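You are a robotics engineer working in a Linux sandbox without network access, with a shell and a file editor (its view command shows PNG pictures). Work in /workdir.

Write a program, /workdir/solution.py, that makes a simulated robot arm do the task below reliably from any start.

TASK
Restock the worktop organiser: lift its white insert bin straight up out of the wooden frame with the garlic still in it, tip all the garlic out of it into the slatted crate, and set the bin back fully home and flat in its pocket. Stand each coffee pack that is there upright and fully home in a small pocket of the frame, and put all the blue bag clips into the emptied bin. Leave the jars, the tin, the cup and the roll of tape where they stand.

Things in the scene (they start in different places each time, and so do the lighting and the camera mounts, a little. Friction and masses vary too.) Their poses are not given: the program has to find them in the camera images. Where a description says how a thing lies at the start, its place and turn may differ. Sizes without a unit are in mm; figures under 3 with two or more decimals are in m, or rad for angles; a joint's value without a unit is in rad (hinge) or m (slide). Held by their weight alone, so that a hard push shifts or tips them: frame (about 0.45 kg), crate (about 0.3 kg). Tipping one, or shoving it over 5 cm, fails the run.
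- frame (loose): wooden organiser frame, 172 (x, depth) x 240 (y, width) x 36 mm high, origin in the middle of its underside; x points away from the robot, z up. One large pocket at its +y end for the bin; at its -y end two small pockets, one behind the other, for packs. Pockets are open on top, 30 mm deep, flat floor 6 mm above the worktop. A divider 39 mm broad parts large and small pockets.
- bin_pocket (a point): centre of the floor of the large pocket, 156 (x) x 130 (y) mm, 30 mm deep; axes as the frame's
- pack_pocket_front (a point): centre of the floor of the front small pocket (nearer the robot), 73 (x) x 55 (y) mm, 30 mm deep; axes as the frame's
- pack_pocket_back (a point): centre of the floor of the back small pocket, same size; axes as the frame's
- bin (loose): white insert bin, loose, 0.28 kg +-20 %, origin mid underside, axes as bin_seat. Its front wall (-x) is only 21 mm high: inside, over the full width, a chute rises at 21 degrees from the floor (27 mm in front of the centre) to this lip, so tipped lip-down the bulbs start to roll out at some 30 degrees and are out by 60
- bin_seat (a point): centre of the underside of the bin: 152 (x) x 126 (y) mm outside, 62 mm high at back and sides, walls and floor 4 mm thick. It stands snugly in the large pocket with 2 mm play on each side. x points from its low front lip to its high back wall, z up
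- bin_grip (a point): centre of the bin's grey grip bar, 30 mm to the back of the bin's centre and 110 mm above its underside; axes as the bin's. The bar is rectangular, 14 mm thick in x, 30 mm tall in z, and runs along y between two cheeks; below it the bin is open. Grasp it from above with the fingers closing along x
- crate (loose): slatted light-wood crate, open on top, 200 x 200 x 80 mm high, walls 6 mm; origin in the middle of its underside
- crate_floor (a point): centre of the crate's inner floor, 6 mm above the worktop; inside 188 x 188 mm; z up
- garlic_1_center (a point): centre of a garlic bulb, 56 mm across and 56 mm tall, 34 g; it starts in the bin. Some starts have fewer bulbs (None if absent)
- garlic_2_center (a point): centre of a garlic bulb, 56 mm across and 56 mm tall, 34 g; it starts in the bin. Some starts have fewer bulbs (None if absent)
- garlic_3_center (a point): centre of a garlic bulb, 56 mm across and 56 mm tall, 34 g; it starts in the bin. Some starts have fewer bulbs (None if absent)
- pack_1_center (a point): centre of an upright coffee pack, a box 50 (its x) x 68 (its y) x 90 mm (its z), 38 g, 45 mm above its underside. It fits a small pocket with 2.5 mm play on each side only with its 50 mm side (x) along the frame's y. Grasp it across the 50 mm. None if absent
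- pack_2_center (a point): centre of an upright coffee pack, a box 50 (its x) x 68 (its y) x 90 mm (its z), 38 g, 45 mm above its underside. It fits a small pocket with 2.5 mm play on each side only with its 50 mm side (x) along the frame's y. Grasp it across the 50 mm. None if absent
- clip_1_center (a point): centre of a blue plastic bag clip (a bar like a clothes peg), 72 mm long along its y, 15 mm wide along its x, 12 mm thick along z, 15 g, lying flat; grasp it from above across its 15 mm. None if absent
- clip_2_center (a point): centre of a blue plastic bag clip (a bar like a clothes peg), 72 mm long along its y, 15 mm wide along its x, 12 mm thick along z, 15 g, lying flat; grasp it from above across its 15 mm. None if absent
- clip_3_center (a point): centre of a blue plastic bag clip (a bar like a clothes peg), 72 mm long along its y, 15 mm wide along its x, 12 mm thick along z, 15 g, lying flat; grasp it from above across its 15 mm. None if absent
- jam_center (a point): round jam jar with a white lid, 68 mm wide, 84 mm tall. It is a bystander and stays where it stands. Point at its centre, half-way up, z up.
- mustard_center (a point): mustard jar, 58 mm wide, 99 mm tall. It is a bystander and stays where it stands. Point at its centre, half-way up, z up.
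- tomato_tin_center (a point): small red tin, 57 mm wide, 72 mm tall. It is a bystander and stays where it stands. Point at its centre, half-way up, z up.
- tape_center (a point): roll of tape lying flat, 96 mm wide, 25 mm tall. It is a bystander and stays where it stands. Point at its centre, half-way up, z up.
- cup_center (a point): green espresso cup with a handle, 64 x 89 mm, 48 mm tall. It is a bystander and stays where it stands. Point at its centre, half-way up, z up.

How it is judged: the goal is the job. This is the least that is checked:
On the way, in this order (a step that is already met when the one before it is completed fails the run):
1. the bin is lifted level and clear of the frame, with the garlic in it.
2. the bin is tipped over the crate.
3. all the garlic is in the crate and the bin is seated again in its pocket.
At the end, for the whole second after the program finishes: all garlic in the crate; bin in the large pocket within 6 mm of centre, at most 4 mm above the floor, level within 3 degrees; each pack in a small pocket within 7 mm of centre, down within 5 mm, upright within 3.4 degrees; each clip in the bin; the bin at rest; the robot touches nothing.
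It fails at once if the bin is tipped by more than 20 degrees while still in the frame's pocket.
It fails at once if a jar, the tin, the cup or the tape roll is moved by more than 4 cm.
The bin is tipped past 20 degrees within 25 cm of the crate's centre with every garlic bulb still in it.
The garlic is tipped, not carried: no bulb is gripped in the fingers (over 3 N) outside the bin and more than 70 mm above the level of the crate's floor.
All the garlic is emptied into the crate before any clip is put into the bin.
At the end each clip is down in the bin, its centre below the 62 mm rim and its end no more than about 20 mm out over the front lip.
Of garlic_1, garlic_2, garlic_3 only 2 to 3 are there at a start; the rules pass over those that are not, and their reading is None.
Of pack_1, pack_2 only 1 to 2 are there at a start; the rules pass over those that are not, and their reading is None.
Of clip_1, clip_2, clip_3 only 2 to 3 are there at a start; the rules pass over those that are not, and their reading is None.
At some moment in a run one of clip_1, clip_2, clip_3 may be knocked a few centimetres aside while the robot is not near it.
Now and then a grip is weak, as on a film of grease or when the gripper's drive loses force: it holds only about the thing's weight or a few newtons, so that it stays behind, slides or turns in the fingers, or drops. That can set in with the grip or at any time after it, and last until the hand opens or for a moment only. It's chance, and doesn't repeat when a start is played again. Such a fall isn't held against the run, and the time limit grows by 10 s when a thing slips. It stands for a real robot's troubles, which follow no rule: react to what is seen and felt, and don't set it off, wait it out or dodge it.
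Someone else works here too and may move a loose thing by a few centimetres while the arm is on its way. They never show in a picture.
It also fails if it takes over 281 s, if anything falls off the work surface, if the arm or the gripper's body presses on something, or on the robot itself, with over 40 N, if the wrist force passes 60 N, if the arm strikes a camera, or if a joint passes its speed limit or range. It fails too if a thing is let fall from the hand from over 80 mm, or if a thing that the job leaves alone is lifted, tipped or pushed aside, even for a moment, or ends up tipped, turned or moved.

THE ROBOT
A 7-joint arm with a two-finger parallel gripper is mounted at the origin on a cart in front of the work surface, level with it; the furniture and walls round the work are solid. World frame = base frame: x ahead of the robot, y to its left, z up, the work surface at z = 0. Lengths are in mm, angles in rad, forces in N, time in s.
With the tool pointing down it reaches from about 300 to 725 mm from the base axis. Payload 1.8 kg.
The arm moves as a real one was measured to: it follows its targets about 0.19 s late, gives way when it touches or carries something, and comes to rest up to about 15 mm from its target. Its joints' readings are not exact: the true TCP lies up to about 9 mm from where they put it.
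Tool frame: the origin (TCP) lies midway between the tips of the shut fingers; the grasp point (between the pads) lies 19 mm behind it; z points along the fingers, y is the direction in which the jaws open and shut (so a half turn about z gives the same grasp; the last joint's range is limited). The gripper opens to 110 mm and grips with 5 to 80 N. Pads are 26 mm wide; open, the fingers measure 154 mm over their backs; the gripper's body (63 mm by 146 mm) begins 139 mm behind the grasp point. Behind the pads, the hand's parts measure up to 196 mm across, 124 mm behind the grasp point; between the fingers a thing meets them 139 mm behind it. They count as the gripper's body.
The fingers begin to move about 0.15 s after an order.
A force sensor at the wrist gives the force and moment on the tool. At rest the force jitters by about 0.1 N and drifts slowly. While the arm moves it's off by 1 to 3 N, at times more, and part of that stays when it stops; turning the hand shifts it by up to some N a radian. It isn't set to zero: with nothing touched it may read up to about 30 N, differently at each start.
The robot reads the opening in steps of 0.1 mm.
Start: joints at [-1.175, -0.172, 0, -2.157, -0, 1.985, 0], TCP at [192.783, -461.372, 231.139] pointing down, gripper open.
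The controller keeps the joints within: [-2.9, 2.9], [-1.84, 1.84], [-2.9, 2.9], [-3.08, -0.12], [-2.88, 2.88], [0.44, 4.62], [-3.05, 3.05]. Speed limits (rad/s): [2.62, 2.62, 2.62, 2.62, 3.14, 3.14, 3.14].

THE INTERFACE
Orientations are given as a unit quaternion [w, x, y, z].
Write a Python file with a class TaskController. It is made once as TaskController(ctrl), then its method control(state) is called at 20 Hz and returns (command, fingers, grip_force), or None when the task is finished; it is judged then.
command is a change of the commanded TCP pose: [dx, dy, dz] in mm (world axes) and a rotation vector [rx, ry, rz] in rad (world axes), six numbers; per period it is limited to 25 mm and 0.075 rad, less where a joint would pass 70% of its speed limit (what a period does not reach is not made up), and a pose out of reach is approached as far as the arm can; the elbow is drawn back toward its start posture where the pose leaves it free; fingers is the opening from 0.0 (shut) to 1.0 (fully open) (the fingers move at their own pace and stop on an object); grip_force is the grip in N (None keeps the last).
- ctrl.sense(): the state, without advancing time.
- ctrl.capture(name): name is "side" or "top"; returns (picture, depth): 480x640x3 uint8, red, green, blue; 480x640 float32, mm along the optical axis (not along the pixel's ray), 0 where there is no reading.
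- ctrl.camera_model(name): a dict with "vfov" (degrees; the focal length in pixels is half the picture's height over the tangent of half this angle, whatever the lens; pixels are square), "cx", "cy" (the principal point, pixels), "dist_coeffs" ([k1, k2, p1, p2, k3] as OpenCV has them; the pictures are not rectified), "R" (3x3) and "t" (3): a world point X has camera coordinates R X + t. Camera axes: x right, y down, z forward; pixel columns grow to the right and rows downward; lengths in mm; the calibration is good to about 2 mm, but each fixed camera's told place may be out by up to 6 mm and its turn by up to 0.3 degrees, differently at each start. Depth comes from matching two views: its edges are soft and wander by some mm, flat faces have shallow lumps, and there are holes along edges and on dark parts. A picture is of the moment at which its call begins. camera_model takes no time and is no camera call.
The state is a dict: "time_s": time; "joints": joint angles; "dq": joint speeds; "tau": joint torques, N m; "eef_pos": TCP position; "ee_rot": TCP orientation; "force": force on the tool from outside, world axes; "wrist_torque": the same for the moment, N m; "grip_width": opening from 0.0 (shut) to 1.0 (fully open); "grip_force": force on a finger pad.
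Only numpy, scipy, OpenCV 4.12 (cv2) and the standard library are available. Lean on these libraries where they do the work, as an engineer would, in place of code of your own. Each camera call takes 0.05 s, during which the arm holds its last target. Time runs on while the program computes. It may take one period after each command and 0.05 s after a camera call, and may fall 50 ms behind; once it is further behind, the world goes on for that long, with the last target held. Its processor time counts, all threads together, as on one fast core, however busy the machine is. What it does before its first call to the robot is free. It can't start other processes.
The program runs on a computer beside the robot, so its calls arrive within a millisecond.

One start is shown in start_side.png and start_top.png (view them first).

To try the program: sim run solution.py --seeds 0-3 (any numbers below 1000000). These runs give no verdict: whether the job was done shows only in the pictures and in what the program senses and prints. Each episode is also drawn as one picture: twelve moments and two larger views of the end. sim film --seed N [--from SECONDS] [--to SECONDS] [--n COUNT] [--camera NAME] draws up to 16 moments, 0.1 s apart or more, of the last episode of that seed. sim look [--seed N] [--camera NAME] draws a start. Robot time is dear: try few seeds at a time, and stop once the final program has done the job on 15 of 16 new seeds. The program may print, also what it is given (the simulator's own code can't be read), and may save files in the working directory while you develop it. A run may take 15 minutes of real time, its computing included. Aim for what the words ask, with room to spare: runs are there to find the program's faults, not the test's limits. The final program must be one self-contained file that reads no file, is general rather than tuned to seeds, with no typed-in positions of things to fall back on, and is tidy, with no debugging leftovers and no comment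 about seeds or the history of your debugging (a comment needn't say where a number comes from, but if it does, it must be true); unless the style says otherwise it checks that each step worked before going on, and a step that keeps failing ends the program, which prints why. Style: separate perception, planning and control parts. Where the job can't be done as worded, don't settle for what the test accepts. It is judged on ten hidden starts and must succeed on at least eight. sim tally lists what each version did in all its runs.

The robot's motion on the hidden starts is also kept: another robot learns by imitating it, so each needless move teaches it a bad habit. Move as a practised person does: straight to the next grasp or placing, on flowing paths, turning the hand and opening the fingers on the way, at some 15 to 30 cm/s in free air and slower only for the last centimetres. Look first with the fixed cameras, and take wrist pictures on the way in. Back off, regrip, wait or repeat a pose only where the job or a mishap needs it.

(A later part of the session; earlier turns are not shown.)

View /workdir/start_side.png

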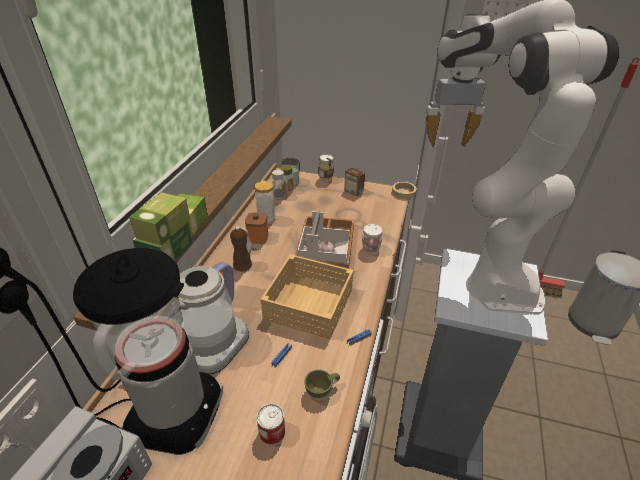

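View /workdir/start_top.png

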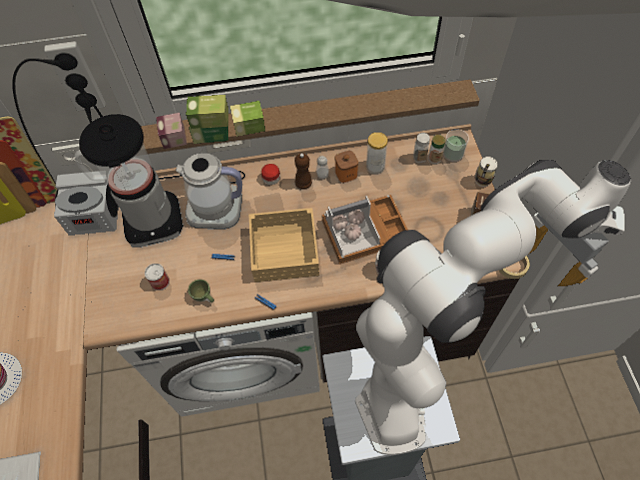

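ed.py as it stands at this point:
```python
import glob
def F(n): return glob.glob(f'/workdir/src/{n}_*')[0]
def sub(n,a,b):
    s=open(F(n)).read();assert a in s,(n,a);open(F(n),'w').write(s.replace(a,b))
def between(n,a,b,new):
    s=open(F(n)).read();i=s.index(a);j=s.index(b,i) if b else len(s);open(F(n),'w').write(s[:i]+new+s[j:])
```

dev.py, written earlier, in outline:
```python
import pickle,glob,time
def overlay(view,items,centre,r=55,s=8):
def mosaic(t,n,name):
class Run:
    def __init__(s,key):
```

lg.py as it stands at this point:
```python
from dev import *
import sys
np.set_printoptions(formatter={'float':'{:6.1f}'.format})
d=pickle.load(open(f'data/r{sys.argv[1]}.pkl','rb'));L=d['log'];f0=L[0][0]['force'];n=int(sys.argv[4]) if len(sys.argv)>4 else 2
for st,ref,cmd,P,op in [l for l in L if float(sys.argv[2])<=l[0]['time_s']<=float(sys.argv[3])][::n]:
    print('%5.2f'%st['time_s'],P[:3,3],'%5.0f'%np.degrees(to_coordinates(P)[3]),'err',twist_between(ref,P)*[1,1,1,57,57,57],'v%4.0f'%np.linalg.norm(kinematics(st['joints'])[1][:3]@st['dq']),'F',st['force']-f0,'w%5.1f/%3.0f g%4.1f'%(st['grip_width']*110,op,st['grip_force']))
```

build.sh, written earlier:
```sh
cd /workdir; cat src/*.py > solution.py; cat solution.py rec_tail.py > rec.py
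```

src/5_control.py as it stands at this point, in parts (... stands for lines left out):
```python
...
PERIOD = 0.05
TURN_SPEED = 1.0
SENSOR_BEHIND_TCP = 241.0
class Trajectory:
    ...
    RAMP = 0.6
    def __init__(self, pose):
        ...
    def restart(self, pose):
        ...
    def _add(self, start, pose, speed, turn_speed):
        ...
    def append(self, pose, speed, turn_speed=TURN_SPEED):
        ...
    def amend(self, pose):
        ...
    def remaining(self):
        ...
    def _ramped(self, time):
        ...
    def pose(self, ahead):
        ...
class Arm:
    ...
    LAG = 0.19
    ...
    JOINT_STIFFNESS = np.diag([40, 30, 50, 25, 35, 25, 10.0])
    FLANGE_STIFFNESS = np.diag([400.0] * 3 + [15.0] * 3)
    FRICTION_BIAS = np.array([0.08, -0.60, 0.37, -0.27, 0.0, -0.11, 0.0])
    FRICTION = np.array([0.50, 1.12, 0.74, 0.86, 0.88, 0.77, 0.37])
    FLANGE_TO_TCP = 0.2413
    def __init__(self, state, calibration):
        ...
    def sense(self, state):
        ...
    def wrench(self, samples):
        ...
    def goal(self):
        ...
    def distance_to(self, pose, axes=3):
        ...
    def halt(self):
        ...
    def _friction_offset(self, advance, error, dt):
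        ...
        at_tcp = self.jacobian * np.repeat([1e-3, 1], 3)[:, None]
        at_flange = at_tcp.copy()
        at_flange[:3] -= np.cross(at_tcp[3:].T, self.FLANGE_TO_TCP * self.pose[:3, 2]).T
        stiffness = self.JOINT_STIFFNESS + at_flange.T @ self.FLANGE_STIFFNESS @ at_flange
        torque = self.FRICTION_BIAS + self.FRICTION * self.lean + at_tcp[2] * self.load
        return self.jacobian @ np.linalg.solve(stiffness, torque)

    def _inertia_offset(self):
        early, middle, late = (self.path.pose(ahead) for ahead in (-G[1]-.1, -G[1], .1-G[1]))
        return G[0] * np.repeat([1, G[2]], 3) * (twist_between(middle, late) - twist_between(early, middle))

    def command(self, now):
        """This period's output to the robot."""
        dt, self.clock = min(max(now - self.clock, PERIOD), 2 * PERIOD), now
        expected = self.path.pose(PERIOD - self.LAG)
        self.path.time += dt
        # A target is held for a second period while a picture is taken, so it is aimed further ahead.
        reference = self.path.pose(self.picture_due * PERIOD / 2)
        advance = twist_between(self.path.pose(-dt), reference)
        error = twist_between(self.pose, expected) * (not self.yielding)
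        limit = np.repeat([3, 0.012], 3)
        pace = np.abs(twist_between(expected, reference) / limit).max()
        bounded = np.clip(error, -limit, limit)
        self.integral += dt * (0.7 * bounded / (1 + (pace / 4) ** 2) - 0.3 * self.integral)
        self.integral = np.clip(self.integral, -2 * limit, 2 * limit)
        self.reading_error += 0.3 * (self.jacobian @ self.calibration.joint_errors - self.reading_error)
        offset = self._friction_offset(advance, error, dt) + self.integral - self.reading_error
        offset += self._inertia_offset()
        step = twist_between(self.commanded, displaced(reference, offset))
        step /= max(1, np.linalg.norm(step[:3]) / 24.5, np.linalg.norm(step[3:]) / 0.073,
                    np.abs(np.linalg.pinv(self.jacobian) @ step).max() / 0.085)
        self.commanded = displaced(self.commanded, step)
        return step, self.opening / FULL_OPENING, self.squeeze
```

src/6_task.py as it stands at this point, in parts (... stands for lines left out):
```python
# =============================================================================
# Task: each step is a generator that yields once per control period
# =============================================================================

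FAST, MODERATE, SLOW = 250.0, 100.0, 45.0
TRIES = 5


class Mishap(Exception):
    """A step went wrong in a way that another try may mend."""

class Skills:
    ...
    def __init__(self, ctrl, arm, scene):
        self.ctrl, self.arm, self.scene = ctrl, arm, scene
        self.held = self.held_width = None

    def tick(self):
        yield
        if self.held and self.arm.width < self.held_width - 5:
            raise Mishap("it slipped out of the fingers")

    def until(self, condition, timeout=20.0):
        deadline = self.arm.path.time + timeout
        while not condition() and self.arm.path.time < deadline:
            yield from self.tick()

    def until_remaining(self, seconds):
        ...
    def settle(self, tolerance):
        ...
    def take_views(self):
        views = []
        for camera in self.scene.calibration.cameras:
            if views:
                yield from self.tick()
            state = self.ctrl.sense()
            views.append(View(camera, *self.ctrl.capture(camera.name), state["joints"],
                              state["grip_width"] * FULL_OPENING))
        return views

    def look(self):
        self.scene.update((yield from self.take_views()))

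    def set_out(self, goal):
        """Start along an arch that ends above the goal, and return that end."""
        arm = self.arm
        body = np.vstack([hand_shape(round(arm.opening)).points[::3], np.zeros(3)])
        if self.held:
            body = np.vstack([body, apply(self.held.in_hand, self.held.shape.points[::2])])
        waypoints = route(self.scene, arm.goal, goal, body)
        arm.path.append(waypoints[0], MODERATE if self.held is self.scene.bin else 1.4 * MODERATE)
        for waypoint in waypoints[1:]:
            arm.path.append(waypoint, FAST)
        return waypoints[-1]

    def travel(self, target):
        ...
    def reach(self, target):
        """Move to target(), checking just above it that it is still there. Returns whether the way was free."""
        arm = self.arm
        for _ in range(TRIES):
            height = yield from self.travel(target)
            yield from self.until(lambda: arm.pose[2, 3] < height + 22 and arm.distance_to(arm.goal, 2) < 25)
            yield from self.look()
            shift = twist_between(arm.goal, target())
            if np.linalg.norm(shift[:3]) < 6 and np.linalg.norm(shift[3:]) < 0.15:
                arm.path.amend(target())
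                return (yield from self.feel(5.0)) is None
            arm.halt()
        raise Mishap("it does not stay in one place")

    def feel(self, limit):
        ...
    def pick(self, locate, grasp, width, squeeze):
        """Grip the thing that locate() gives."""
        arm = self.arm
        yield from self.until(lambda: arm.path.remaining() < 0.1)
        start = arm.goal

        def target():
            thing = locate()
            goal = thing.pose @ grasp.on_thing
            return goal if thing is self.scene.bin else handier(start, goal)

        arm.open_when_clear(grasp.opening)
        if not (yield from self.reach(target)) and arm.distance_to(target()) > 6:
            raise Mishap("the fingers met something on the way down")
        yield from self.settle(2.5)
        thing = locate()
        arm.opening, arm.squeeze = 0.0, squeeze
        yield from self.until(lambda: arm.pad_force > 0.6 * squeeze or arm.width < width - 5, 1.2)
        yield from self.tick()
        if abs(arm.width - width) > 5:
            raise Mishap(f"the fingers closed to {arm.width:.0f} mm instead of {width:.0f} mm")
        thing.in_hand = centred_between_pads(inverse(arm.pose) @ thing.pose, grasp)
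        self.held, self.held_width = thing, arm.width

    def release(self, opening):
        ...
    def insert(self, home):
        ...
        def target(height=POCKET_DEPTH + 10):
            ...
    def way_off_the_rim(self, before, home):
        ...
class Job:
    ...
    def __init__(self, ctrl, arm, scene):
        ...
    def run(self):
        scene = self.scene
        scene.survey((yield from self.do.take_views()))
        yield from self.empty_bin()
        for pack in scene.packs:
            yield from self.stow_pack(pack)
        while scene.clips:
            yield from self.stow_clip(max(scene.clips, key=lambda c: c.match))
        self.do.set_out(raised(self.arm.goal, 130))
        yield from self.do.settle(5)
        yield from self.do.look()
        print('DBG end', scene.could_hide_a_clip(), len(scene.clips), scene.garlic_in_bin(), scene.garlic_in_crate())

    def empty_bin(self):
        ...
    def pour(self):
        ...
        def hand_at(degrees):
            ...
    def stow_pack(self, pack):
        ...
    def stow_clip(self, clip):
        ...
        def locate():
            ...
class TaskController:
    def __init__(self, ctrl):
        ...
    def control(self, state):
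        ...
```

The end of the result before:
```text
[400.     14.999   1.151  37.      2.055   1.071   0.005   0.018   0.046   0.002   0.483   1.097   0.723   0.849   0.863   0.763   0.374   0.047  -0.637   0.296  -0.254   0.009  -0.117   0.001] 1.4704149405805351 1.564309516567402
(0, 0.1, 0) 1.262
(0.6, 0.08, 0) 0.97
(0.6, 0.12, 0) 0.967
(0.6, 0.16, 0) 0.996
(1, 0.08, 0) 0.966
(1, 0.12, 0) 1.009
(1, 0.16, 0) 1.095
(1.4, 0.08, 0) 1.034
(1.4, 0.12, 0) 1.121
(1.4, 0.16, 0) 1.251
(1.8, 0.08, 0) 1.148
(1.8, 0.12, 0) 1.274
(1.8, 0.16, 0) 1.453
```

```bash
cd /workdir; python3 - <<'E'
from ed import *
between(5,"    def _inertia_offset","    def command",'''    def _inertia_offset(self):
        """The offset of the target that accelerates the arm's mass along the path."""
        early, middle, late = (self.path.pose(ahead)[:3, 3] for ahead in (-0.2, -0.1, 0))
        return np.r_[0.8 * (early - 2 * middle + late), 0, 0, 0]

''')
sub(6,"FAST, MODERATE, SLOW = 250.0","FAST, MODERATE, SLOW = 240.0")
sub(6,'''            raise Mishap("it slipped out of the fingers")
''','''            raise Mishap("it slipped out of the fingers")
        if self.guarded and np.linalg.norm((self.arm.wrenches[-1] - self.arm.wrenches[0])[:3]) > 14:
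            raise Mishap("the hand ran into something")
''')
sub(6,"        self.held = self.held_width = None\n","        self.held = self.held_width = None\n        self.guarded = True\n")
sub(6,'''            if views:
                yield from self.tick()
''','''            self.arm.picture_due = True
            yield
            self.arm.picture_due = False
''')
between(6,"    def set_out","            yield from self.until(lambda: arm.pose[2, 3]",'''    def travel(self, target, opening=None):
        """Head for target(), looking again and setting the fingers on the way. Returns the height of the last turn."""
        arm, path = self.arm, self.arm.path
        opening = arm.opening if opening is None else opening
        body = np.vstack([hand_shape(round(max(opening, arm.width))).points[::3], np.zeros(3)])
        if self.held:
            body = np.vstack([body, apply(self.held.in_hand, self.held.shape.points[::2])])
        waypoints = route(self.scene, arm.goal, target(), body)
        path.append(waypoints[0], MODERATE if self.held is self.scene.bin else 1.4 * MODERATE)
        departure = path.end
        for waypoint in waypoints[1:]:
            path.append(waypoint, FAST)
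        arrival = path.end
        path.append(target(), 0.8 * MODERATE)
        yield from self.until(lambda: path.time > departure + 0.3)
        arm.opening = opening
        if arrival - path.time > 0.7:
            yield from self.until(lambda: path.time > arrival - 0.7)
            yield from self.look()
            path.amend(target())
        return waypoints[-1][2, 3]

    def reach(self, target, opening=None):
        """Move to target(), checking just above it that it is still there. Returns whether the way was free."""
        arm = self.arm
        for _ in range(TRIES):
            height = yield from self.travel(target, opening)
''')
sub(6,"        arm.open_when_clear(grasp.opening)\n","")
sub(6,"self.reach(target))","self.reach(target, grasp.opening))")
sub(6,"        self.do.set_out(raised(self.arm.goal, 130))","        self.arm.path.append(raised(self.arm.goal, 130), 200)")
sub(6,"if abs(arm.width - width) > 5:","if abs(arm.width - width) > 6:")
E
sh build.sh; sim run rec.py --seeds 0-7 | grep -v '\^\^\|drawn'
```

```text
seed 0: ran (45.53 s, 0.48 s of it while the program computed)
  peaks (forces smoothed over 0.04 s; joint_speed as a share of its limit): {'wrist_N': 9.07, 'joint_speed': 0.45}
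  printed:
      5.7 got bin w11.6 at [600.8 242.5  93. ] frame [562.1 199.7] rel [-0.3 47.2  6. ] m0.00
    DBG garlic 0.0 0.0
      18.8 put bin w10.9 at [601.9 242.8  97.8] frame [562.2 200.2] rel [ 0.  48.   5.7] m0.62
      24.0 got pack w47.6 at [ 504.8 -306.4   59.4] frame [562.4 200.3] rel [  40.4 -507.1   45. ] m0.88
      29.3 put pack w47.6 at [504.  125.6  64.7] frame [562.4 200.2] rel [-42.  -84.4  50.2] m0.55
      32.9 got clip w11.7 at [395.2 343.7   2.6] frame [562.3 200.1] rel [-193.2  108.5    6. ] m1.00
      35.5 put clip w11.8 at [556.9 231.2 126. ] frame [562.8 199.7] rel [-12.2  29.8 129.3] m1.00
      38.6 got clip w11.9 at [461.1 387.3   2.5] frame [562.7 199.4] rel [-134.2  165.6    6. ] m1.00
      42.3 put clip w11.9 at [562.4 265.4  30.6] frame [562.7 199.3] rel [-12.6  64.9  34.1] m1.00
    DBG end True 0 0.0 0.0
    key 17566
seed 1: ran (48.5 s, 0.55 s of it while the program computed)
  peaks (forces smoothed over 0.04 s; joint_speed as a share of its limit): {'wrist_N': 7.79, 'joint_speed': 0.46}; upsets: ['clip_3 knocked at 41.4 s']
  printed:
      4.6 got bin w11.6 at [541.9 -45.7  92.6] frame [521.1 -96.8] rel [-0.9 47.   6. ] m0.00
    DBG garlic 0.0 1940.925154802884
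    DBG contact [-1.4  0.1] [-1.2 -0.3  6.1] [-0.2  1.2 -0. ]
    caught 28 mm above the pocket's floor; shifting by [2.2 0.2] mm
      18.6 put bin w11.6 at [544.8 -46.   92.5] frame [519.2 -97.1] rel [ 2.7 46.6  6.3] m0.59
      23.0 got pack w47.6 at [405.4 414.6  59.2] frame [519.1 -96.5] rel [-19.5 524.1  45. ] m0.95
    DBG contact [19.  -0.8] [ 0.  -0.1 -0.3] [-0.2 -0.   0. ]
    caught 28 mm above the pocket's floor; shifting by [ 0.3 -2.2] mm
      32.5 put pack w47.6 at [ 495.7 -188.8   64.7] frame [520.5 -96.5] rel [-42.2 -86.4  49.6] m0.66
      35.8 got clip w12.6 at [ 369.2 -353.9    2.8] frame [519.5 -97.1] rel [-196.4 -226.6    6. ] m1.00
      38.4 put clip w12.6 at [504.6 -69.5 128.4] frame [520.7 -97.3] rel [-10.9  30.2 131.6] m1.00
      41.4 got clip w12.6 at [ 436.3 -292.1    3.1] frame [519.8 -97.3] rel [-119.4 -177.1    6. ] m0.99
      45.3 put clip w11.1 at [497.3 -36.2  30.4] frame [519.2 -97.6] rel [-11.4  64.5  33.4] m0.99
    DBG end True 0 0.0 4671.776644544219
    key 17478
seed 2: ran (7.75 s, 0.45 s of it while the program computed)
  peaks (forces smoothed over 0.04 s; joint_speed as a share of its limit): {'wrist_N': 2.62, 'joint_speed': 0.21}
  printed:
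      5.6 got bin w11.6 at [585.4 194.8  92.8] frame [547.4 153.9] rel [-0.1 46.2  6. ] m0.00
    Traceback (most recent call last):
      File "/workdir/rec.py", line 1338, in control
        try: out = super().control(st)
      File "/workdir/rec.py", line 1315, in control
        next(self.steps)
      File "/workdir/rec.py", line 1235, in run
        yield from self.empty_bin()
      File "/workdir/rec.py", line 1249, in empty_bin
        yield from self.pour()
      File "/workdir/rec.py", line 1260, in pour
        yield from do.travel(lambda: hand_at(0))
      File "/workdir/rec.py", line 1124, in travel
        yield from self.until(lambda: path.time > departure + 0.3)
      File "/workdir/rec.py", line 1086, in until
        yield from self.tick()
      File "/workdir/rec.py", line 1079, in tick
        raise Mishap("it slipped out of the fingers")
    program.Mishap: it slipped out of the fingers
    
    key 17683
seed 3: ran (57.03 s, 0.62 s of it while the program computed)
  peaks (forces smoothed over 0.04 s; joint_speed as a share of its limit): {'wrist_N': 6.03, 'joint_speed': 0.45}; upsets: ['crate was moved 25 mm at 3.3 s', 'clip_3 knocked at 35.1 s']
  printed:
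      4.5 got bin w11.6 at [ 595.4 -141.7   92.8] frame [ 566.4 -188.5] rel [ 0.5 46.5  6. ] m0.00
    DBG garlic 0.0 2828.810011118528
    DBG contact [0.2 1. ] [-0.8 -0.4  5.4] [0.2 0.4 0.1]
    caught 29 mm above the pocket's floor; shifting by [-0.3 -2.2] mm
      19.4 put bin w11.6 at [ 595.2 -143.8   92.6] frame [ 566.4 -188.5] rel [-0.7 45.2  5.9] m0.56
      23.3 got pack w47.7 at [ 382.4 -338.6   58.8] frame [ 566.4 -188.4] rel [-188.1 -145.5   45. ] m0.91
      29.4 put pack w47.7 at [ 529.2 -273.9   65.3] frame [ 566.3 -188.4] rel [-41.8 -84.3  51. ] m0.55
      34.1 got pack w47.7 at [501.6 323.3  59. ] frame [ 566.3 -188.3] rel [-51.2 514.2  45. ] m0.82
      40.6 put pack w47.7 at [ 613.2 -271.5   65.7] frame [ 566.4 -188.3] rel [ 42.4 -84.5  51. ] m0.76
      45.8 got clip w12.6 at [380.2 355.5   2.2] frame [ 565.9 -188.2] rel [-170.2  549.5    6. ] m1.00
      50.6 put clip w12.6 at [ 553.3 -158.2   30.4] frame [ 566.2 -188.5] rel [-13.1  30.7  34.2] m1.00
      55.0 got clip w12.6 at [ 490.2 -383.     2.8] frame [ 566.3 -188.3] rel [ -82.7 -191.5    6. ] m1.00
    Traceback (most recent call last):
      File "/workdir/rec.py", line 1338, in control
        try: out = super().control(st)
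      File "/workdir/rec.py", line 1315, in control
        next(self.steps)
      File "/workdir/rec.py", line 1239, in run
        yield from self.stow_clip(max(scene.clips, key=lambda c: c.match))
      File "/workdir/rec.py", line 1298, in stow_clip
        yield from do.reach(lambda: handier(start, clip_release(scene, self.clips_binned)))
      File "/workdir/rec.py", line 1136, in reach
        height = yield from self.travel(target, opening)
      File "/workdir/rec.py", line 1127, in travel
        yield from self.until(lambda: path.time > arrival - 0.7)
      File "/workdir/rec.py", line 1086, in until
        yield from self.tick()
      File "/workdir/rec.py", line 1079, in tick
        raise Mishap("it slipped out of the fingers")
    program.Mishap: it slipped out of the fingers
    
    key 16552
seed 4: ran (74.95 s, 0.6 s of it while the program computed)
  peaks (forces smoothed over 0.04 s; joint_speed as a share of its limit): {'wrist_N': 5.83, 'joint_speed': 0.44}
  printed:
      6.2 got bin w11.6 at [658.2 224.7  92.6] frame [619.7 184.3] rel [-0.7 48.   6. ] m0.00
    DBG garlic 23.423711830629827 63.5233899495444
    DBG contact [0.8 0.9] [-1.3 -0.9  4.6] [-0.1  0.3  0. ]
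    caught 30 mm above the pocket's floor; shifting by [-2.2 -1.9] mm
    DBG contact [ 0.6 -1. ] [-0.7 -0.   3.2] [-0.2  0.2 -0. ]
    caught 30 mm above the pocket's floor; shifting by [-3.1  0.5] mm
    DBG contact [-1.3 -1. ] [-0.5  0.3  4.2] [-0.1  0.7 -0. ]
    caught 29 mm above the pocket's floor; shifting by [-0.6  2. ] mm
      27.7 put bin w11.6 at [658.1 227.6  92.8] frame [620.7 186.3] rel [-1.2 48.9  7.1] m0.72
      33.3 got pack w47.6 at [ 447.1 -407.7   58.4] frame [620.5 186.1] rel [ -76.3 -613.5   45. ] m0.86
      38.9 put pack w47.7 at [563.8 109.3  64.1] frame [620.7 186.4] rel [-41.6 -85.2  50.5] m0.64
      42.0 got pack w47.6 at [452.6 259.6  58.9] frame [620.6 186.1] rel [-177.6   46.5   45. ] m0.93
      46.8 put pack w47.6 at [649.   96.3  65.7] frame [620.8 186.1] rel [ 41.1 -84.4  51.9] m0.67
      50.3 got clip w12.6 at [405.5 147.2   1.8] frame [621.1 186.3] rel [-205.8  -72.7    6. ] m1.00
      53.8 put clip w12.6 at [613.7 218.8  30.7] frame [621.1 186.1] rel [-11.5  31.2  34.9] m1.00
      57.7 got clip w12.6 at [398.5 429.9   2.6] frame [621.1 186.3] rel [-257.4  206.7    6. ] m1.00
      61.5 put clip w12.6 at [619.9 251.1  30.8] frame [621.  186.3] rel [-11.6  63.8  34.1] m1.00
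      66.7 got clip w12.6 at [ 446.5 -289.7    2. ] frame [621.2 186.4] rel [-115.1 -486.3    6. ] m1.00
      71.7 put clip w12.6 at [616.6 235.8  30.6] frame [621.2 186.1] rel [-31.9  48.3  34.7] m1.00
    DBG end False 0 43.456381811109075 268.16658672895414
    key 17459
seed 5: ran (51.7 s, 0.5 s of it while the program computed)
  peaks (forces smoothed over 0.04 s; joint_speed as a share of its limit): {'wrist_N': 7.66, 'joint_speed': 0.51}
  printed:
      4.4 got bin w11.6 at [533.3 -84.1  92.6] frame [ 499.  -127.5] rel [ 0.3 46.2  6. ] m0.00
    DBG garlic 186.99272187233672 2122.7535086079006
      15.4 put bin w11.6 at [533.5 -83.6  92.6] frame [ 499.  -126.7] rel [-0.4 46.7  6.2] m0.68
      19.1 got pack w47.7 at [ 422.  -378.6   58.9] frame [ 499.1 -126.3] rel [ -56.6 -259.8   45. ] m0.94
      24.3 put pack w47.7 at [ 447.2 -207.    64.4] frame [ 499.2 -126.7] rel [-42.2 -84.3  50.3] m0.68
      29.6 got clip w12.6 at [376.6 449.5   2.9] frame [ 498.8 -126.8] rel [-171.8  563.8    6. ] m1.00
      34.6 put clip w12.6 at [489.4 -95.6  29.7] frame [ 499.1 -126.6] rel [-13.3  30.1  32.8] m1.00
      39.3 got clip w12.6 at [437.4 352.1   2.9] frame [ 498.9 -126.9] rel [-103.7  470.4    6. ] m1.00
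      42.5 put clip w12.6 at [493.9 -61.8 129.5] frame [ 499.2 -126.6] rel [-10.9  64.2 132.6] m1.00
      46.1 got clip w12.6 at [ 421.2 -293.9    2.6] frame [ 499.1 -126.5] rel [ -62.5 -172.1    6. ] m0.90
      48.5 put clip w12.6 at [492.5 -79.2 128.9] frame [ 499.2 -126.9] rel [-10.5  46.9 132.3] m0.90
    DBG end False 0 260.62251276929567 3979.315210889421
    key 16935
seed 6: ran (57.53 s, 0.63 s of it while the program computed)
  peaks (forces smoothed over 0.04 s; joint_speed as a share of its limit): {'wrist_N': 8.14, 'joint_speed': 0.4}; upsets: ['clip_2 knocked at 20.4 s']
  printed:
      5.8 got bin w11.6 at [628.8 186.2  92.9] frame [596.  138.8] rel [ 0.  46.9  6. ] m0.00
    DBG garlic 9.456531080231482 610.623353544613
      19.2 put bin w11.6 at [629.5 186.7  93. ] frame [596.6 138.7] rel [-0.4 47.6  6.8] m0.81
      23.2 got pack w47.6 at [461.8 368.7  59. ] frame [596.5 138.4] rel [-145.3  225.7   45. ] m0.94
      29.2 put pack w47.7 at [552.1  55.8  64.6] frame [596.6 138.4] rel [-41.7 -84.6  50.9] m0.79
      33.9 got pack w47.6 at [ 512.7 -452.1   60. ] frame [596.4 138.4] rel [ -56.7 -595.1   45. ] m0.94
      39.9 put pack w47.6 at [635.6  51.3  65.8] frame [596.6 138.4] rel [ 41.  -85.4  50.3] m0.80
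      43.9 got clip w12.6 at [360.2 343.1   1.9] frame [596.5 138.7] rel [-246.2  194.5    6. ] m1.00
      46.3 put clip w12.6 at [586.4 168.2 128.8] frame [596.4 138.3] rel [-11.   29.5 132.9] m1.00
      50.9 got clip w12.6 at [ 394.1 -313.1    3. ] frame [596.5 138.3] rel [-180.4 -459.3    6. ] m1.00
      54.4 put clip w12.6 at [586.  203.2 130. ] frame [596.6 138.2] rel [-13.5  64.5 133. ] m1.00
    DBG end False 0 0.0 1099.937759243439
    key 13982
seed 7: ran (63.59 s, 0.54 s of it while the program computed)
  peaks (forces smoothed over 0.04 s; joint_speed as a share of its limit): {'wrist_N': 8.05, 'joint_speed': 0.48}; upsets: ['clip_2 knocked at 31.2 s']
  printed:
      4.5 got bin w11.6 at [ 596.  -140.1   92.7] frame [ 560.8 -182.6] rel [ 0.4 46.8  6. ] m0.00
    DBG garlic 8.271452554201543 3776.5783797336203
      15.7 put bin w11.6 at [ 596.  -140.2   92.9] frame [ 560.6 -183. ] rel [ 0.1 47.2  6.4] m0.65
      19.2 got pack w47.7 at [ 365.4 -280.7   59. ] frame [ 560.5 -182.4] rel [-184.  -118.3   45. ] m0.86
      23.5 put pack w47.7 at [ 509.2 -261.8   65.6] frame [ 560.4 -182.3] rel [-41.9 -84.3  51.5] m0.49
      28.4 got pack w47.6 at [357.2 341.7  58.4] frame [ 560.4 -182.6] rel [-255.   500.7   45. ] m0.89
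    DBG contact [0.8 0. ] [-1.4 -0.6  6.1] [-0.1  0.4  0. ]
    caught 30 mm above the pocket's floor; shifting by [-0.1 -2.2] mm
      37.6 put pack w47.6 at [ 591.8 -272.8   65.8] frame [ 560.6 -182.4] rel [ 40.7 -86.7  52. ] m0.67
      42.9 got clip w12.6 at [360.5 255.1   1.6] frame [ 560.6 -182.8] rel [-224.9  417.8    6. ] m1.00
      46.1 put clip w12.6 at [ 551.3 -152.1  127.8] frame [ 560.5 -182.6] rel [  8.3  29.5 132.3] m1.00
      50.5 got clip w12.6 at [467.  398.4   2.8] frame [ 560.5 -182.9] rel [-153.9  566.5    6. ] m1.00
      53.9 put clip w12.6 at [ 556.1 -119.3  129.9] frame [ 560.5 -182.8] rel [-12.1  62.6 133.1] m1.00
      56.8 got clip w12.6 at [ 390.9 -183.2    2.4] frame [ 560.5 -182.5] rel [-168.3  -18.8    6. ] m0.84
      60.4 put clip w12.6 at [ 554.1 -134.6   30.4] frame [ 560.6 -182.7] rel [-11.2  47.1  34. ] m0.84
    DBG end True 0 0.0 5471.741828174104
    key 17186
8 run
```

```bash
cd /workdir; cat > ih.py <<'E'
from dev import *
import sys
np.set_printoptions(formatter={'float':'{:5.1f}'.format});S=np.array([1,1,1,57.3,57.3,57.3])
for key in sys.argv[2:]:
    r=Run(key);print(key);ih0=None;F0=None;T=np.array([l[0]['time_s'] for l in r.log])
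    g=next(l for l in r.log if l[0]['grip_force']>30);G=kinematics(g[0]['joints'])[0]
    for tm,(n,err,th) in zip(r.times,r.looks):
        if tm>float(sys.argv[1]): break
        F=th[0][1];F0=F if F0 is None else F0;ih=th[1][2]
        H=kinematics(g[0]['joints']+err[14:])[0]
        print('%5.1f'%tm,'F',(twist_between(F0,F)*S)[[0,1,5]],'%.2f'%th[0][3],'H',twist_between(G,H)*S,'bin@grasp-pocket',twist_between(F@BIN_POCKET,th[1][1] if ih is None else H@ih)*S,'%.2f'%th[1][3])
    z=[(kinematics(l[0]['joints'])[0]-G)[2,3] for l in r.log]
    for i in range(1,len(z)):
        if g[0]['time_s']<T[i]<float(sys.argv[1]) and (z[i]-31)*(z[i-1]-31)<0 and 5<r.log[i][0]['grip_width']*110<15: print('   rim pass %.1f'%T[i],twist_between(G,kinematics(r.log[i][0]['joints'])[0])*S,'servo',twist_between(r.log[i][1],r.log[i][3])*S)
E
python3 ih.py 20 17478 16552 17459 17566; python3 lg.py 17683 5.3 8 1; python3 lg.py 16552 55.6 58 1;  python3 lg.py 17566 5.6 19 5
```

```text
17478
  0.1 F [  0.0   0.0   0.0] 0.60 H [ -3.0   3.8  -1.8   0.9   0.4  -0.6] bin@grasp-pocket [  0.1  -0.8  -0.0   0.0  -0.0   0.4] 0.00
  2.2 F [  0.2  -0.5   0.5] 0.69 H [ -2.8   4.3  -1.7   0.9   0.3  -0.6] bin@grasp-pocket [  0.9  -0.2  -0.0   0.0  -0.0  -0.1] 0.00
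  3.3 F [  1.7  -0.1  -0.2] 0.59 H [ -3.2   4.1  -1.4   0.9   0.4  -0.6] bin@grasp-pocket [ -0.9  -0.1  -0.0  -0.0  -0.0   0.1] 0.00
  6.1 F [ -0.8   0.1   0.7] 0.63 H [ -3.3   3.8  -1.4   0.9   0.4  -0.7] bin@grasp-pocket [  2.2  -0.9   0.1  -0.1   0.1  -0.9] 0.73
  6.7 F [ -0.6  -0.6   0.8] 0.62 H [ -3.4   3.6  -1.6   0.9   0.4  -0.6] bin@grasp-pocket [  2.0  -0.6   0.0  -0.1   0.1  -0.9] 0.67
  9.7 F [  0.4   0.0  -0.0] 0.55 H [ -3.0   3.6  -1.7   0.9   0.3  -0.6] bin@grasp-pocket [  0.9  -1.9   1.1   0.2   0.0   0.1] 0.66
 11.9 F [  0.1  -0.4   0.6] 0.65 H [ -3.1   3.4  -1.9   0.9   0.4  -0.6] bin@grasp-pocket [  1.3  -0.8   0.4  -0.2  -0.1  -0.6] 0.62
 13.2 F [ -0.8  -0.7  -0.1] 0.53 H [ -3.2   3.4  -1.9   0.9   0.4  -0.6] bin@grasp-pocket [  1.4  -0.2  -0.1  -0.1  -0.2   0.1] 0.59
 16.3 F [ -0.2  -0.3  -0.7] 0.64 H [ -3.2   3.4  -1.9   0.9   0.4  -0.6] bin@grasp-pocket [  0.2  -0.7  -0.2  -0.1  -0.2   0.7] 0.59
   rim pass 5.4 [  0.5   0.1  32.3   0.1   0.1   0.1] servo [  1.1   0.2  -5.1   0.1   0.1   0.1]
   rim pass 14.7 [ -1.8  -0.5  30.4   0.0   0.1  -0.3] servo [ -0.3  -0.0   2.1   0.0  -0.1  -0.1]
   rim pass 16.5 [ -1.2   0.2  33.2   0.0   0.1  -0.1] servo [ -0.6   0.9  -4.3  -0.0   0.1   0.2]
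   rim pass 17.9 [  2.6  -0.8  29.8   0.0   0.3  -0.9] servo [  0.5  -0.7   1.5  -0.0   0.0  -0.1]
16552
  0.1 F [  0.0   0.0   0.0] 0.82 H [ -1.3   4.8  -0.9   0.9   0.1  -0.4] bin@grasp-pocket [  0.2  -0.1  -0.0  -0.0  -0.0   0.1] 0.00
  2.1 F [  0.2   0.2   0.1] 0.80 H [ -1.3   5.1  -0.8   0.9   0.1  -0.4] bin@grasp-pocket [  0.2  -0.2  -0.0  -0.0   0.0   0.1] 0.00
  3.2 F [  0.2   0.6   0.1] 0.74 H [ -1.9   5.1  -1.2   0.9   0.2  -0.5] bin@grasp-pocket [  0.5  -0.5  -0.0  -0.0   0.0  -0.0] 0.00
  6.1 F [  0.4   0.3  -0.0] 0.70 H [ -1.9   4.9  -1.0   0.9   0.2  -0.5] bin@grasp-pocket [  0.3  -0.2   0.2  -0.3   0.0   0.0] 0.57
  6.7 F [  0.2   0.4  -0.1] 0.77 H [ -2.2   4.4  -1.4   0.9   0.3  -0.5] bin@grasp-pocket [ -0.1  -0.5  -0.4  -0.2   0.0   0.1] 0.59
  9.7 F [  0.4   0.8  -0.1] 0.65 H [ -1.8   4.5  -1.5   0.9   0.2  -0.4] bin@grasp-pocket [  0.3  -1.4   1.4  -0.3  -0.1   0.3] 0.70
 12.0 F [  0.4   0.5  -0.2] 0.77 H [ -1.9   4.3  -1.7   0.9   0.2  -0.4] bin@grasp-pocket [ -0.0  -0.4   0.4  -0.4  -0.1   0.4] 0.49
 13.3 F [  0.2   1.2   0.0] 0.77 H [ -1.9   4.3  -1.7   0.9   0.2  -0.4] bin@grasp-pocket [  0.3  -1.6  -0.0  -0.4  -0.1   0.2] 0.56
 16.9 F [  0.3   0.6  -0.0] 0.78 H [ -1.9   4.2  -1.7   0.9   0.2  -0.4] bin@grasp-pocket [ -0.1  -0.9  -0.5  -0.1  -0.2   0.3] 0.56
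   rim pass 5.3 [  0.3   0.7  31.1   0.4   0.0   0.0] servo [  0.8   0.0  -6.1   0.2   0.1   0.0]
   rim pass 15.3 [ -1.4   1.2  30.4   0.4   0.2  -0.1] servo [ -0.9   0.6   2.3   0.0  -0.0   0.1]
   rim pass 17.1 [ -0.8   2.3  32.2   0.4   0.2  -0.0] servo [ -0.2   1.5  -5.3  -0.1   0.1   0.1]
   rim pass 18.8 [ -1.1  -2.1  28.6   0.1   0.3  -0.3] servo [ -0.7  -0.3   2.2  -0.0   0.0  -0.0]
17459
  0.1 F [  0.0   0.0   0.0] 0.82 H [ -4.8   2.8  -3.8   0.7   0.9  -0.4] bin@grasp-pocket [ -0.5   1.2   0.0  -0.0  -0.0   0.6] 0.00
  3.4 F [  0.7   0.1  -0.1] 0.78 H [ -5.2   3.6  -3.5   0.8   0.9  -0.4] bin@grasp-pocket [ -0.6   1.3   0.0  -0.0  -0.0   0.7] 0.00
  4.6 F [  0.8   0.5   0.0] 0.80 H [ -5.6   3.3  -3.0   0.8   1.0  -0.5] bin@grasp-pocket [ -0.6   1.1   0.0  -0.0  -0.0   0.5] 0.00
  8.3 F [  0.9   2.4   0.4] 0.79 H [ -5.6   3.3  -2.8   0.8   1.0  -0.4] bin@grasp-pocket [  1.9  -2.2   0.1  -0.2  -0.4   0.2] 0.74
  8.9 F [  0.9   2.1   0.4] 0.78 H [ -5.6   3.2  -2.7   0.7   1.0  -0.4] bin@grasp-pocket [  1.8  -2.6  -0.4  -0.3  -0.4   0.2] 0.73
 11.9 F [  1.7   2.8   0.4] 0.78 H [ -5.2   4.0  -3.2   0.9   0.9  -0.5] bin@grasp-pocket [  1.2  -1.9   0.4  -0.5  -0.5   0.1] 0.73
 14.6 F [  1.7   2.8   0.3] 0.80 H [ -5.2   4.0  -3.2   0.9   0.9  -0.5] bin@grasp-pocket [  1.1  -2.2   0.4  -0.2  -0.6   0.2] 0.75
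 15.9 F [  1.6   2.7   0.4] 0.77 H [ -5.2   3.7  -3.2   0.9   0.9  -0.5] bin@grasp-pocket [  1.2  -2.2   0.2  -0.2  -0.6   0.2] 0.76
 19.5 F [  1.8   2.5   0.3] 0.84 H [ -5.2   3.5  -3.1   0.9   0.9  -0.5] bin@grasp-pocket [  0.9  -1.4   0.2  -0.2  -0.7   0.4] 0.76
   rim pass 7.0 [ -1.4   3.1  34.5   0.6   0.1  -0.2] servo [  0.5   1.4  -2.8  -0.1  -0.1  -0.0]
   rim pass 18.0 [ -1.4   3.2  29.0   0.5   0.7  -0.3] servo [  0.0   0.0   0.0   0.0  -0.0   0.0]
   rim pass 19.7 [ -0.7   5.1  32.6   0.8   0.7  -0.3] servo [ -0.4   1.7  -4.1   0.3   0.2   0.1]
17566
  0.1 F [  0.0   0.0   0.0] 0.84 H [ -4.5   3.3  -2.3   0.6   0.7  -0.4] bin@grasp-pocket [  0.1  -0.1  -0.0  -0.0  -0.0   0.2] 0.00
  3.3 F [ -0.1   0.1   0.1] 0.84 H [ -4.5   3.2  -2.2   0.6   0.7  -0.4] bin@grasp-pocket [  0.1  -0.1  -0.0   0.0  -0.0   0.1] 0.00
  4.4 F [ -0.4  -0.1   0.0] 0.58 H [ -4.9   2.3  -2.4   0.6   0.9  -0.5] bin@grasp-pocket [ -0.3   0.3  -0.0   0.0  -0.0   0.1] 0.00
  7.8 F [ -0.4   0.2  -0.1] 0.80 H [ -4.9   2.3  -2.3   0.6   0.9  -0.4] bin@grasp-pocket [ -0.5   0.2  -5.8   0.0   0.1   0.4] 0.62
  8.5 F [ -0.4   0.1  -0.1] 0.81 H [ -4.9   2.3  -2.4   0.6   0.9  -0.4] bin@grasp-pocket [ -0.6   0.1  -6.3  -0.2   0.1   0.4] 0.70
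 11.5 F [  0.1   0.4  -0.1] 0.64 H [ -4.7   2.9  -2.9   0.7   0.8  -0.5] bin@grasp-pocket [ -1.1   0.1  -5.6   0.1  -0.1   0.3] 0.76
 14.2 F [  0.0   0.6  -0.1] 0.80 H [ -4.7   2.9  -2.9   0.7   0.8  -0.5] bin@grasp-pocket [ -0.9   0.8  -5.7   0.2  -0.1   0.3] 0.64
 15.5 F [ -0.3   0.4   0.0] 0.63 H [ -4.7   2.7  -3.0   0.7   0.9  -0.4] bin@grasp-pocket [ -0.6   1.2  -5.8   0.3  -0.1   0.3] 0.62
   rim pass 6.5 [ -0.0  -1.3  33.0  -0.0   0.0  -0.2] servo [  0.6   1.4  -4.0   0.4   0.1   0.0]
   rim pass 18.1 [  0.7  -2.5  29.6  -0.5   0.1  -0.3] servo [  0.1  -1.2   2.3  -0.2  -0.1   0.1]
 5.30 [ 585.4  193.4   93.3]    80 err [   0.9   -1.2   -0.8   -0.4   -0.0   -0.0] v   7 F [  -1.0    0.7   -0.3] w 44.0/  0 g 0.0
 5.35 [ 585.5  193.3   93.0]    81 err [   1.0   -1.2   -1.0   -0.4   -0.0   -0.0] v   5 F [  -1.0    0.7    0.0] w 44.0/  0 g 0.0
 5.40 [ 585.7  193.3   92.9]    81 err [   1.1   -1.3   -1.1   -0.5   -0.1   -0.0] v   4 F [  -1.1    0.7    0.0] w 44.0/  0 g 0.0
 5.45 [ 585.7  193.6   92.8]    80 err [   1.1   -1.0   -1.2   -0.4   -0.1   -0.0] v  10 F [  -0.8    0.5   -0.0] w 34.9/  0 g 0.0
 5.50 [ 585.5  194.3   92.7]    81 err [   1.0   -0.3   -1.3   -0.3   -0.0   -0.0] v  17 F [  -1.3    0.6   -0.2] w 18.1/  0 g 0.0
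 5.55 [ 585.4  194.8   92.7]    81 err [   0.9    0.3   -1.3   -0.1    0.0    0.0] v   1 F [  -1.0   -0.0   -0.6] w 11.6/  0 g70.0
 5.60 [ 585.4  194.8   92.8]    81 err [   0.9    0.3   -1.2   -0.0    0.0    0.0] v   1 F [  -0.9    0.7   -0.4] w 11.6/  0 g70.0
 5.65 [ 585.4  194.7   92.8]    81 err [   0.9    0.2   -1.2    0.1    0.0    0.1] v   3 F [  -0.8    0.6   -0.7] w 11.6/  0 g70.0
 5.70 [ 585.4  194.6   93.0]    81 err [   0.9    0.1   -1.0    0.1    0.0    0.1] v   7 F [  -0.7    0.2   -1.9] w 11.6/  0 g70.0
 5.75 [ 585.4  194.8   93.2]    81 err [   0.8    0.3   -0.8    0.2    0.1    0.1] v  12 F [  -0.9   -0.2   -2.3] w 12.2/  0 g25.2
 5.80 [ 585.4  195.1   93.7]    81 err [   0.9    0.5   -0.4    0.2    0.0    0.1] v  16 F [  -1.3    0.1   -2.3] w 12.6/  0 g20.5
 5.85 [ 585.7  195.3   94.5]    81 err [   1.2    0.8    0.2    0.3   -0.0   -0.0] v  23 F [  -1.5   -0.1   -2.2] w 12.7/  0 g20.0
 5.90 [ 586.0  195.6   95.7]    80 err [   1.5    1.0    0.7    0.3   -0.1   -0.1] v  26 F [  -1.2    0.4   -2.2] w 12.7/  0 g20.0
 5.95 [ 586.0  195.7   97.0]    80 err [   1.5    1.1    0.9    0.3   -0.2   -0.1] v  31 F [  -0.7    0.7   -2.5] w 12.7/  0 g19.9
 6.00 [ 586.0  195.6   98.8]    80 err [   1.5    1.0    0.9    0.2   -0.3   -0.1] v  40 F [  -0.2    0.5   -2.5] w 12.7/  0 g19.9
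 6.05 [ 586.0  195.5  100.9]    80 err [   1.4    1.0    0.8    0.1   -0.3   -0.1] v  49 F [  -0.9    0.7   -2.1] w 12.7/  0 g19.9
 6.10 [ 585.8  195.6  103.6]    80 err [   1.3    1.0    0.6    0.1   -0.3   -0.2] v  60 F [  -0.7    0.6   -2.7] w 12.7/  0 g19.9
 6.15 [ 585.8  195.8  107.0]    80 err [   1.3    1.3    0.4    0.1   -0.3   -0.2] v  72 F [  -0.7    0.9   -2.5] w 12.6/  0 g19.9
 6.20 [ 585.8  196.2  110.9]    80 err [   1.3    1.6    0.2    0.2   -0.2   -0.1] v  79 F [  -0.3    0.8   -2.6] w 12.4/  0 g19.9
 6.25 [ 585.8  196.4  115.1]    80 err [   1.3    1.9   -0.0    0.2   -0.2   -0.1] v  87 F [  -0.8    0.1   -2.2] w 12.1/  0 g19.9
 6.30 [ 585.8  196.6  119.7]    81 err [   1.3    2.0   -0.3    0.3   -0.1   -0.0] v  95 F [  -0.3    0.4   -2.4] w 11.7/  0 g19.9
 6.35 [ 585.8  196.6  124.4]    81 err [   1.3    2.0   -0.6    0.3   -0.1    0.0] v  95 F [  -1.1    1.6   -2.0] w 11.2/  0 g19.9
 6.40 [ 585.8  196.4  129.2]    81 err [   1.3    2.0   -0.8    0.3   -0.1    0.0] v  97 F [  -1.4    0.8   -2.2] w  9.7/  0 g19.9
 6.45 [ 586.0  195.7  134.2]    80 err [   1.5    1.4    4.2    0.3   -0.1   -0.1] v 110 F [  -0.7    1.2   -0.1] w  4.3/  0 g 0.0
 5.64 [ 600.3  242.3   92.8]    79 err [   0.0    1.9   -1.2    0.3    0.2    0.1] v  10 F [  -2.7   -4.8   -0.1] w 18.1/  0 g 0.0
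 5.89 [ 601.0  242.0   93.2]    79 err [   0.8    1.6   -0.8    0.1   -0.0    0.1] v   8 F [  -2.5   -4.9   -3.3] w 11.6/  0 g70.0
 6.14 [ 602.3  240.3   98.3]    79 err [   2.0   -0.2    0.4   -0.3   -0.4    0.0] v  44 F [  -2.1   -4.8   -1.9] w 12.9/  0 g16.1
 6.39 [ 600.4  241.6  112.6]    79 err [   0.2    1.1   -2.6    0.3    0.0   -0.0] v  81 F [  -2.5   -5.2   -3.8] w 10.9/  0 g70.0
 6.64 [ 601.2  239.9  135.5]    79 err [   1.0    2.0   -4.0    0.4    0.1    0.0] v 101 F [  -2.3   -4.0   -3.1] w 10.9/  0 g70.0
 6.89 [ 603.9  213.9  156.0]    76 err [   3.8    4.0   -2.9    0.1   -0.1    0.9] v 179 F [  -2.5   -4.1   -2.1] w 10.9/  0 g70.0
 7.14 [ 606.2  162.4  171.0]    68 err [   6.2    7.6   -1.6   -0.2   -0.2    1.7] v 244 F [  -3.0   -3.7   -2.2] w 10.9/  0 g70.0
 7.39 [ 605.6  102.4  184.5]    59 err [   5.8    6.2   -1.3   -0.2   -0.2    1.8] v 248 F [  -3.4   -3.6   -2.0] w 10.9/  0 g70.0
 7.64 [ 603.8   42.8  195.1]    51 err [   4.1    5.5   -0.4   -0.3   -0.2    1.8] v 241 F [  -3.5   -3.9   -3.3] w 10.9/  0 g70.0
 7.99 [ 600.7  -41.5  200.2]    38 err [   1.2    4.9    0.2   -0.3   -0.2    1.7] v 246 F [  -4.1   -4.0   -3.5] w 10.9/  0 g70.0
 8.24 [ 596.1  -98.4  203.5]    29 err [  -3.2    8.0    0.2   -0.2   -0.2    1.9] v 233 F [  -3.6   -2.3   -3.0] w 10.9/  0 g70.0
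 8.49 [ 596.6 -157.6  209.7]    21 err [  -2.4   20.7    0.0   -0.2   -0.3    3.6] v 239 F [  -3.5   -1.9   -2.8] w 10.9/  0 g70.0
 8.84 [ 596.1 -232.9  210.5]     9 err [  -2.7    7.0    1.0   -0.3   -0.3    1.6] v 153 F [  -3.4   -2.8   -3.6] w 10.9/  0 g70.0
 9.09 [ 596.6 -253.5  206.3]     6 err [  -1.4   -0.5   -0.0    0.3    0.1    0.3] v  43 F [  -3.7   -3.0   -3.0] w 10.9/  0 g70.0
 9.34 [ 601.1 -251.5  204.8]     5 err [   4.3   -8.7   -1.9    0.8    0.6   -0.4] v  60 F [  -2.4   -2.2   -3.6] w 10.9/  0 g70.0
 9.59 [ 600.8 -232.7  204.2]     5 err [   5.2   -3.7   -1.6    1.0    0.8   -0.5] v  88 F [  -2.1   -1.9   -3.1] w 10.9/  0 g70.0
 9.84 [ 596.5 -213.8  202.9]     5 err [   2.4   -0.8   -0.8    1.1    0.8   -0.5] v  77 F [  -3.2   -1.7   -3.5] w 10.9/  0 g70.0
10.09 [ 594.3 -193.6  202.4]     5 err [   1.8    0.6   -3.3    1.6    0.5   -0.1] v  99 F [  -2.7   -1.8   -4.0] w 10.9/  0 g70.0
10.34 [ 585.0 -173.0  208.7]     5 err [  -5.7    0.5   -0.2    1.5    0.8   -0.3] v  89 F [  -3.6   -2.2   -3.6] w 10.9/  0 g70.0
10.59 [ 581.9 -154.8  211.1]     5 err [  -6.9   -2.2    1.7    1.4    0.7   -0.4] v  80 F [  -2.7   -2.2   -3.1] w 10.9/  0 g70.0
10.84 [ 579.9 -136.8  208.4]     5 err [  -7.1   -3.9    1.3    1.2    0.5   -0.3] v  75 F [  -3.2   -2.6   -4.4] w 10.9/  0 g70.0
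11.09 [ 582.8 -122.4  204.7]     6 err [  -3.3    0.5   -0.6    0.4    0.2   -0.0] v  42 F [  -3.1   -2.4   -4.4] w 10.9/  0 g70.0
11.34 [ 586.1 -120.0  204.5]     6 err [   0.1    2.0   -0.6   -0.2   -0.2    0.0] v  22 F [  -3.1   -2.3   -4.4] w 10.9/  0 g70.0
11.69 [ 587.2 -123.5  205.8]     5 err [   1.2   -1.5    0.7   -0.3   -0.3   -0.2] v  17 F [  -3.2   -2.9   -3.4] w 10.9/  0 g70.0
11.94 [ 588.2 -124.0  203.0]     5 err [   1.8    0.9   -3.1   -0.2   -0.1   -0.1] v  25 F [  -2.9   -1.8   -4.6] w 10.9/  0 g70.0
12.19 [ 593.5 -138.5  205.1]     5 err [   4.9    6.5   -7.3   -1.9    0.0   -0.1] v 113 F [  -3.0   -1.3   -4.6] w 10.9/  0 g70.0
12.44 [ 598.1 -173.8  212.4]     5 err [   6.1    4.6   -3.4   -2.3    0.0   -0.3] v 169 F [  -3.2   -1.3   -2.5] w 10.9/  0 g70.0
12.69 [ 590.8 -208.5  214.5]     5 err [  -4.2    1.9    0.8   -2.1    0.2   -0.5] v 122 F [  -3.8   -2.4   -3.3] w 10.9/  0 g70.0
12.94 [ 593.6 -231.6  220.3]     5 err [  -3.7    4.6    5.4   -2.2   -1.0   -0.2] v 104 F [  -2.5   -2.1   -2.3] w 10.9/  0 g70.0
13.19 [ 590.4 -242.8  218.6]     6 err [  -8.5   -4.2    4.6   -2.3   -0.1   -1.0] v  47 F [  -3.4   -4.0   -2.2] w 10.9/  0 g70.0
13.44 [ 600.2 -206.3  212.0]    13 err [   0.6  -10.5    0.4   -1.0   -0.4   -1.5] v 233 F [  -3.7   -2.3   -2.1] w 10.9/  0 g70.0
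13.69 [ 606.1 -141.9  208.1]    21 err [   6.1   -6.0   -1.2   -0.0    0.2   -1.6] v 257 F [  -2.9   -1.7   -2.7] w 10.9/  0 g70.0
13.94 [ 604.4  -80.0  207.0]    30 err [   4.1   -4.1    0.1    0.1    0.3   -1.7] v 241 F [  -4.2   -2.7   -2.6] w 10.9/  0 g70.0
14.19 [ 602.3  -20.3  205.0]    39 err [   1.6   -4.3    0.5    0.1    0.3   -1.7] v 239 F [  -3.6   -3.1   -2.7] w 10.9/  0 g70.0
14.54 [ 598.2   62.4  199.7]    51 err [  -3.0   -5.0    2.9   -0.0    0.1   -1.7] v 222 F [  -3.5   -4.1   -2.4] w 10.9/  0 g70.0
14.79 [ 596.6  118.6  187.5]    60 err [  -4.9   -7.2    2.9   -0.1    0.0   -1.7] v 238 F [  -3.3   -4.4   -2.3] w 10.9/  0 g70.0
15.04 [ 597.3  176.2  173.8]    69 err [  -4.4   -7.7    2.4   -0.1    0.0   -1.7] v 234 F [  -3.6   -4.4   -2.7] w 10.9/  0 g70.0
15.29 [ 597.5  223.5  159.4]    76 err [  -4.5   -5.8    2.8    0.0   -0.0   -1.2] v 149 F [  -2.8   -3.2   -2.9] w 10.9/  0 g70.0
15.54 [ 599.0  242.0  144.0]    79 err [  -3.0   -0.4    3.1    0.2    0.0   -0.3] v  58 F [  -2.6   -4.7   -2.9] w 10.9/  0 g70.0
15.89 [ 600.8  243.9  137.1]    79 err [  -1.3    1.6   -1.0    0.1    0.1    0.1] v  13 F [  -2.4   -4.7   -2.7] w 10.9/  0 g70.0
16.14 [ 603.3  242.4  138.0]    79 err [   1.4    0.3   -0.1   -0.1   -0.2   -0.0] v   7 F [  -2.4   -4.7   -2.6] w 10.9/  0 g70.0
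16.39 [ 603.7  241.5  137.8]    79 err [   1.9   -0.5   -0.3   -0.2   -0.3    0.1] v   3 F [  -2.8   -4.9   -2.4] w 10.9/  0 g70.0
16.64 [ 603.0  242.6  137.7]    79 err [   1.2    0.6   -0.4    0.1   -0.1    0.1] v   6 F [  -2.7   -4.6   -2.5] w 10.9/  0 g70.0
16.89 [ 602.9  242.4  137.5]    79 err [   1.1    0.5   -0.6    0.1   -0.1    0.0] v   4 F [  -2.3   -5.0   -2.7] w 10.9/  0 g70.0
17.14 [ 602.9  241.8  137.7]    79 err [   1.2   -0.2   -0.4   -0.2   -0.2    0.0] v   2 F [  -2.4   -4.6   -2.4] w 10.9/  0 g70.0
17.39 [ 602.4  243.0  138.0]    79 err [   0.6    1.0   -0.1    0.1   -0.0   -0.2] v   6 F [  -2.3   -5.1   -2.6] w 10.9/  0 g70.0
17.64 [ 602.0  242.2  137.3]    79 err [   0.2    0.2    0.9    0.1    0.1    0.0] v  15 F [  -2.3   -4.8   -2.7] w 10.9/  0 g70.0
17.89 [ 601.7  240.6  131.5]    79 err [  -0.1   -1.4    2.9   -0.1   -0.1    0.0] v  40 F [  -2.4   -4.3   -2.3] w 10.9/  0 g70.0
18.14 [ 602.0  240.9  119.4]    79 err [   0.2   -1.1    2.0   -0.2   -0.1    0.1] v  51 F [  -3.0   -5.0   -2.4] w 10.9/  0 g70.0
18.39 [ 601.7  242.1  107.6]    79 err [  -0.1    0.1    1.5   -0.0    0.0   -0.0] v  45 F [  -2.4   -4.9   -2.2] w 10.9/  0 g70.0
18.64 [ 601.6  242.9   98.2]    79 err [  -0.2    1.0    1.6    0.2    0.1   -0.2] v  21 F [  -3.3   -4.4   -0.1] w 10.9/  0 g70.0
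18.89 [ 602.0  242.7   97.8]    79 err [   0.2    0.7    4.6    0.0   -0.0   -0.1] v   4 F [  -3.3   -4.5    0.6] w 10.9/ 36 g70.0
```

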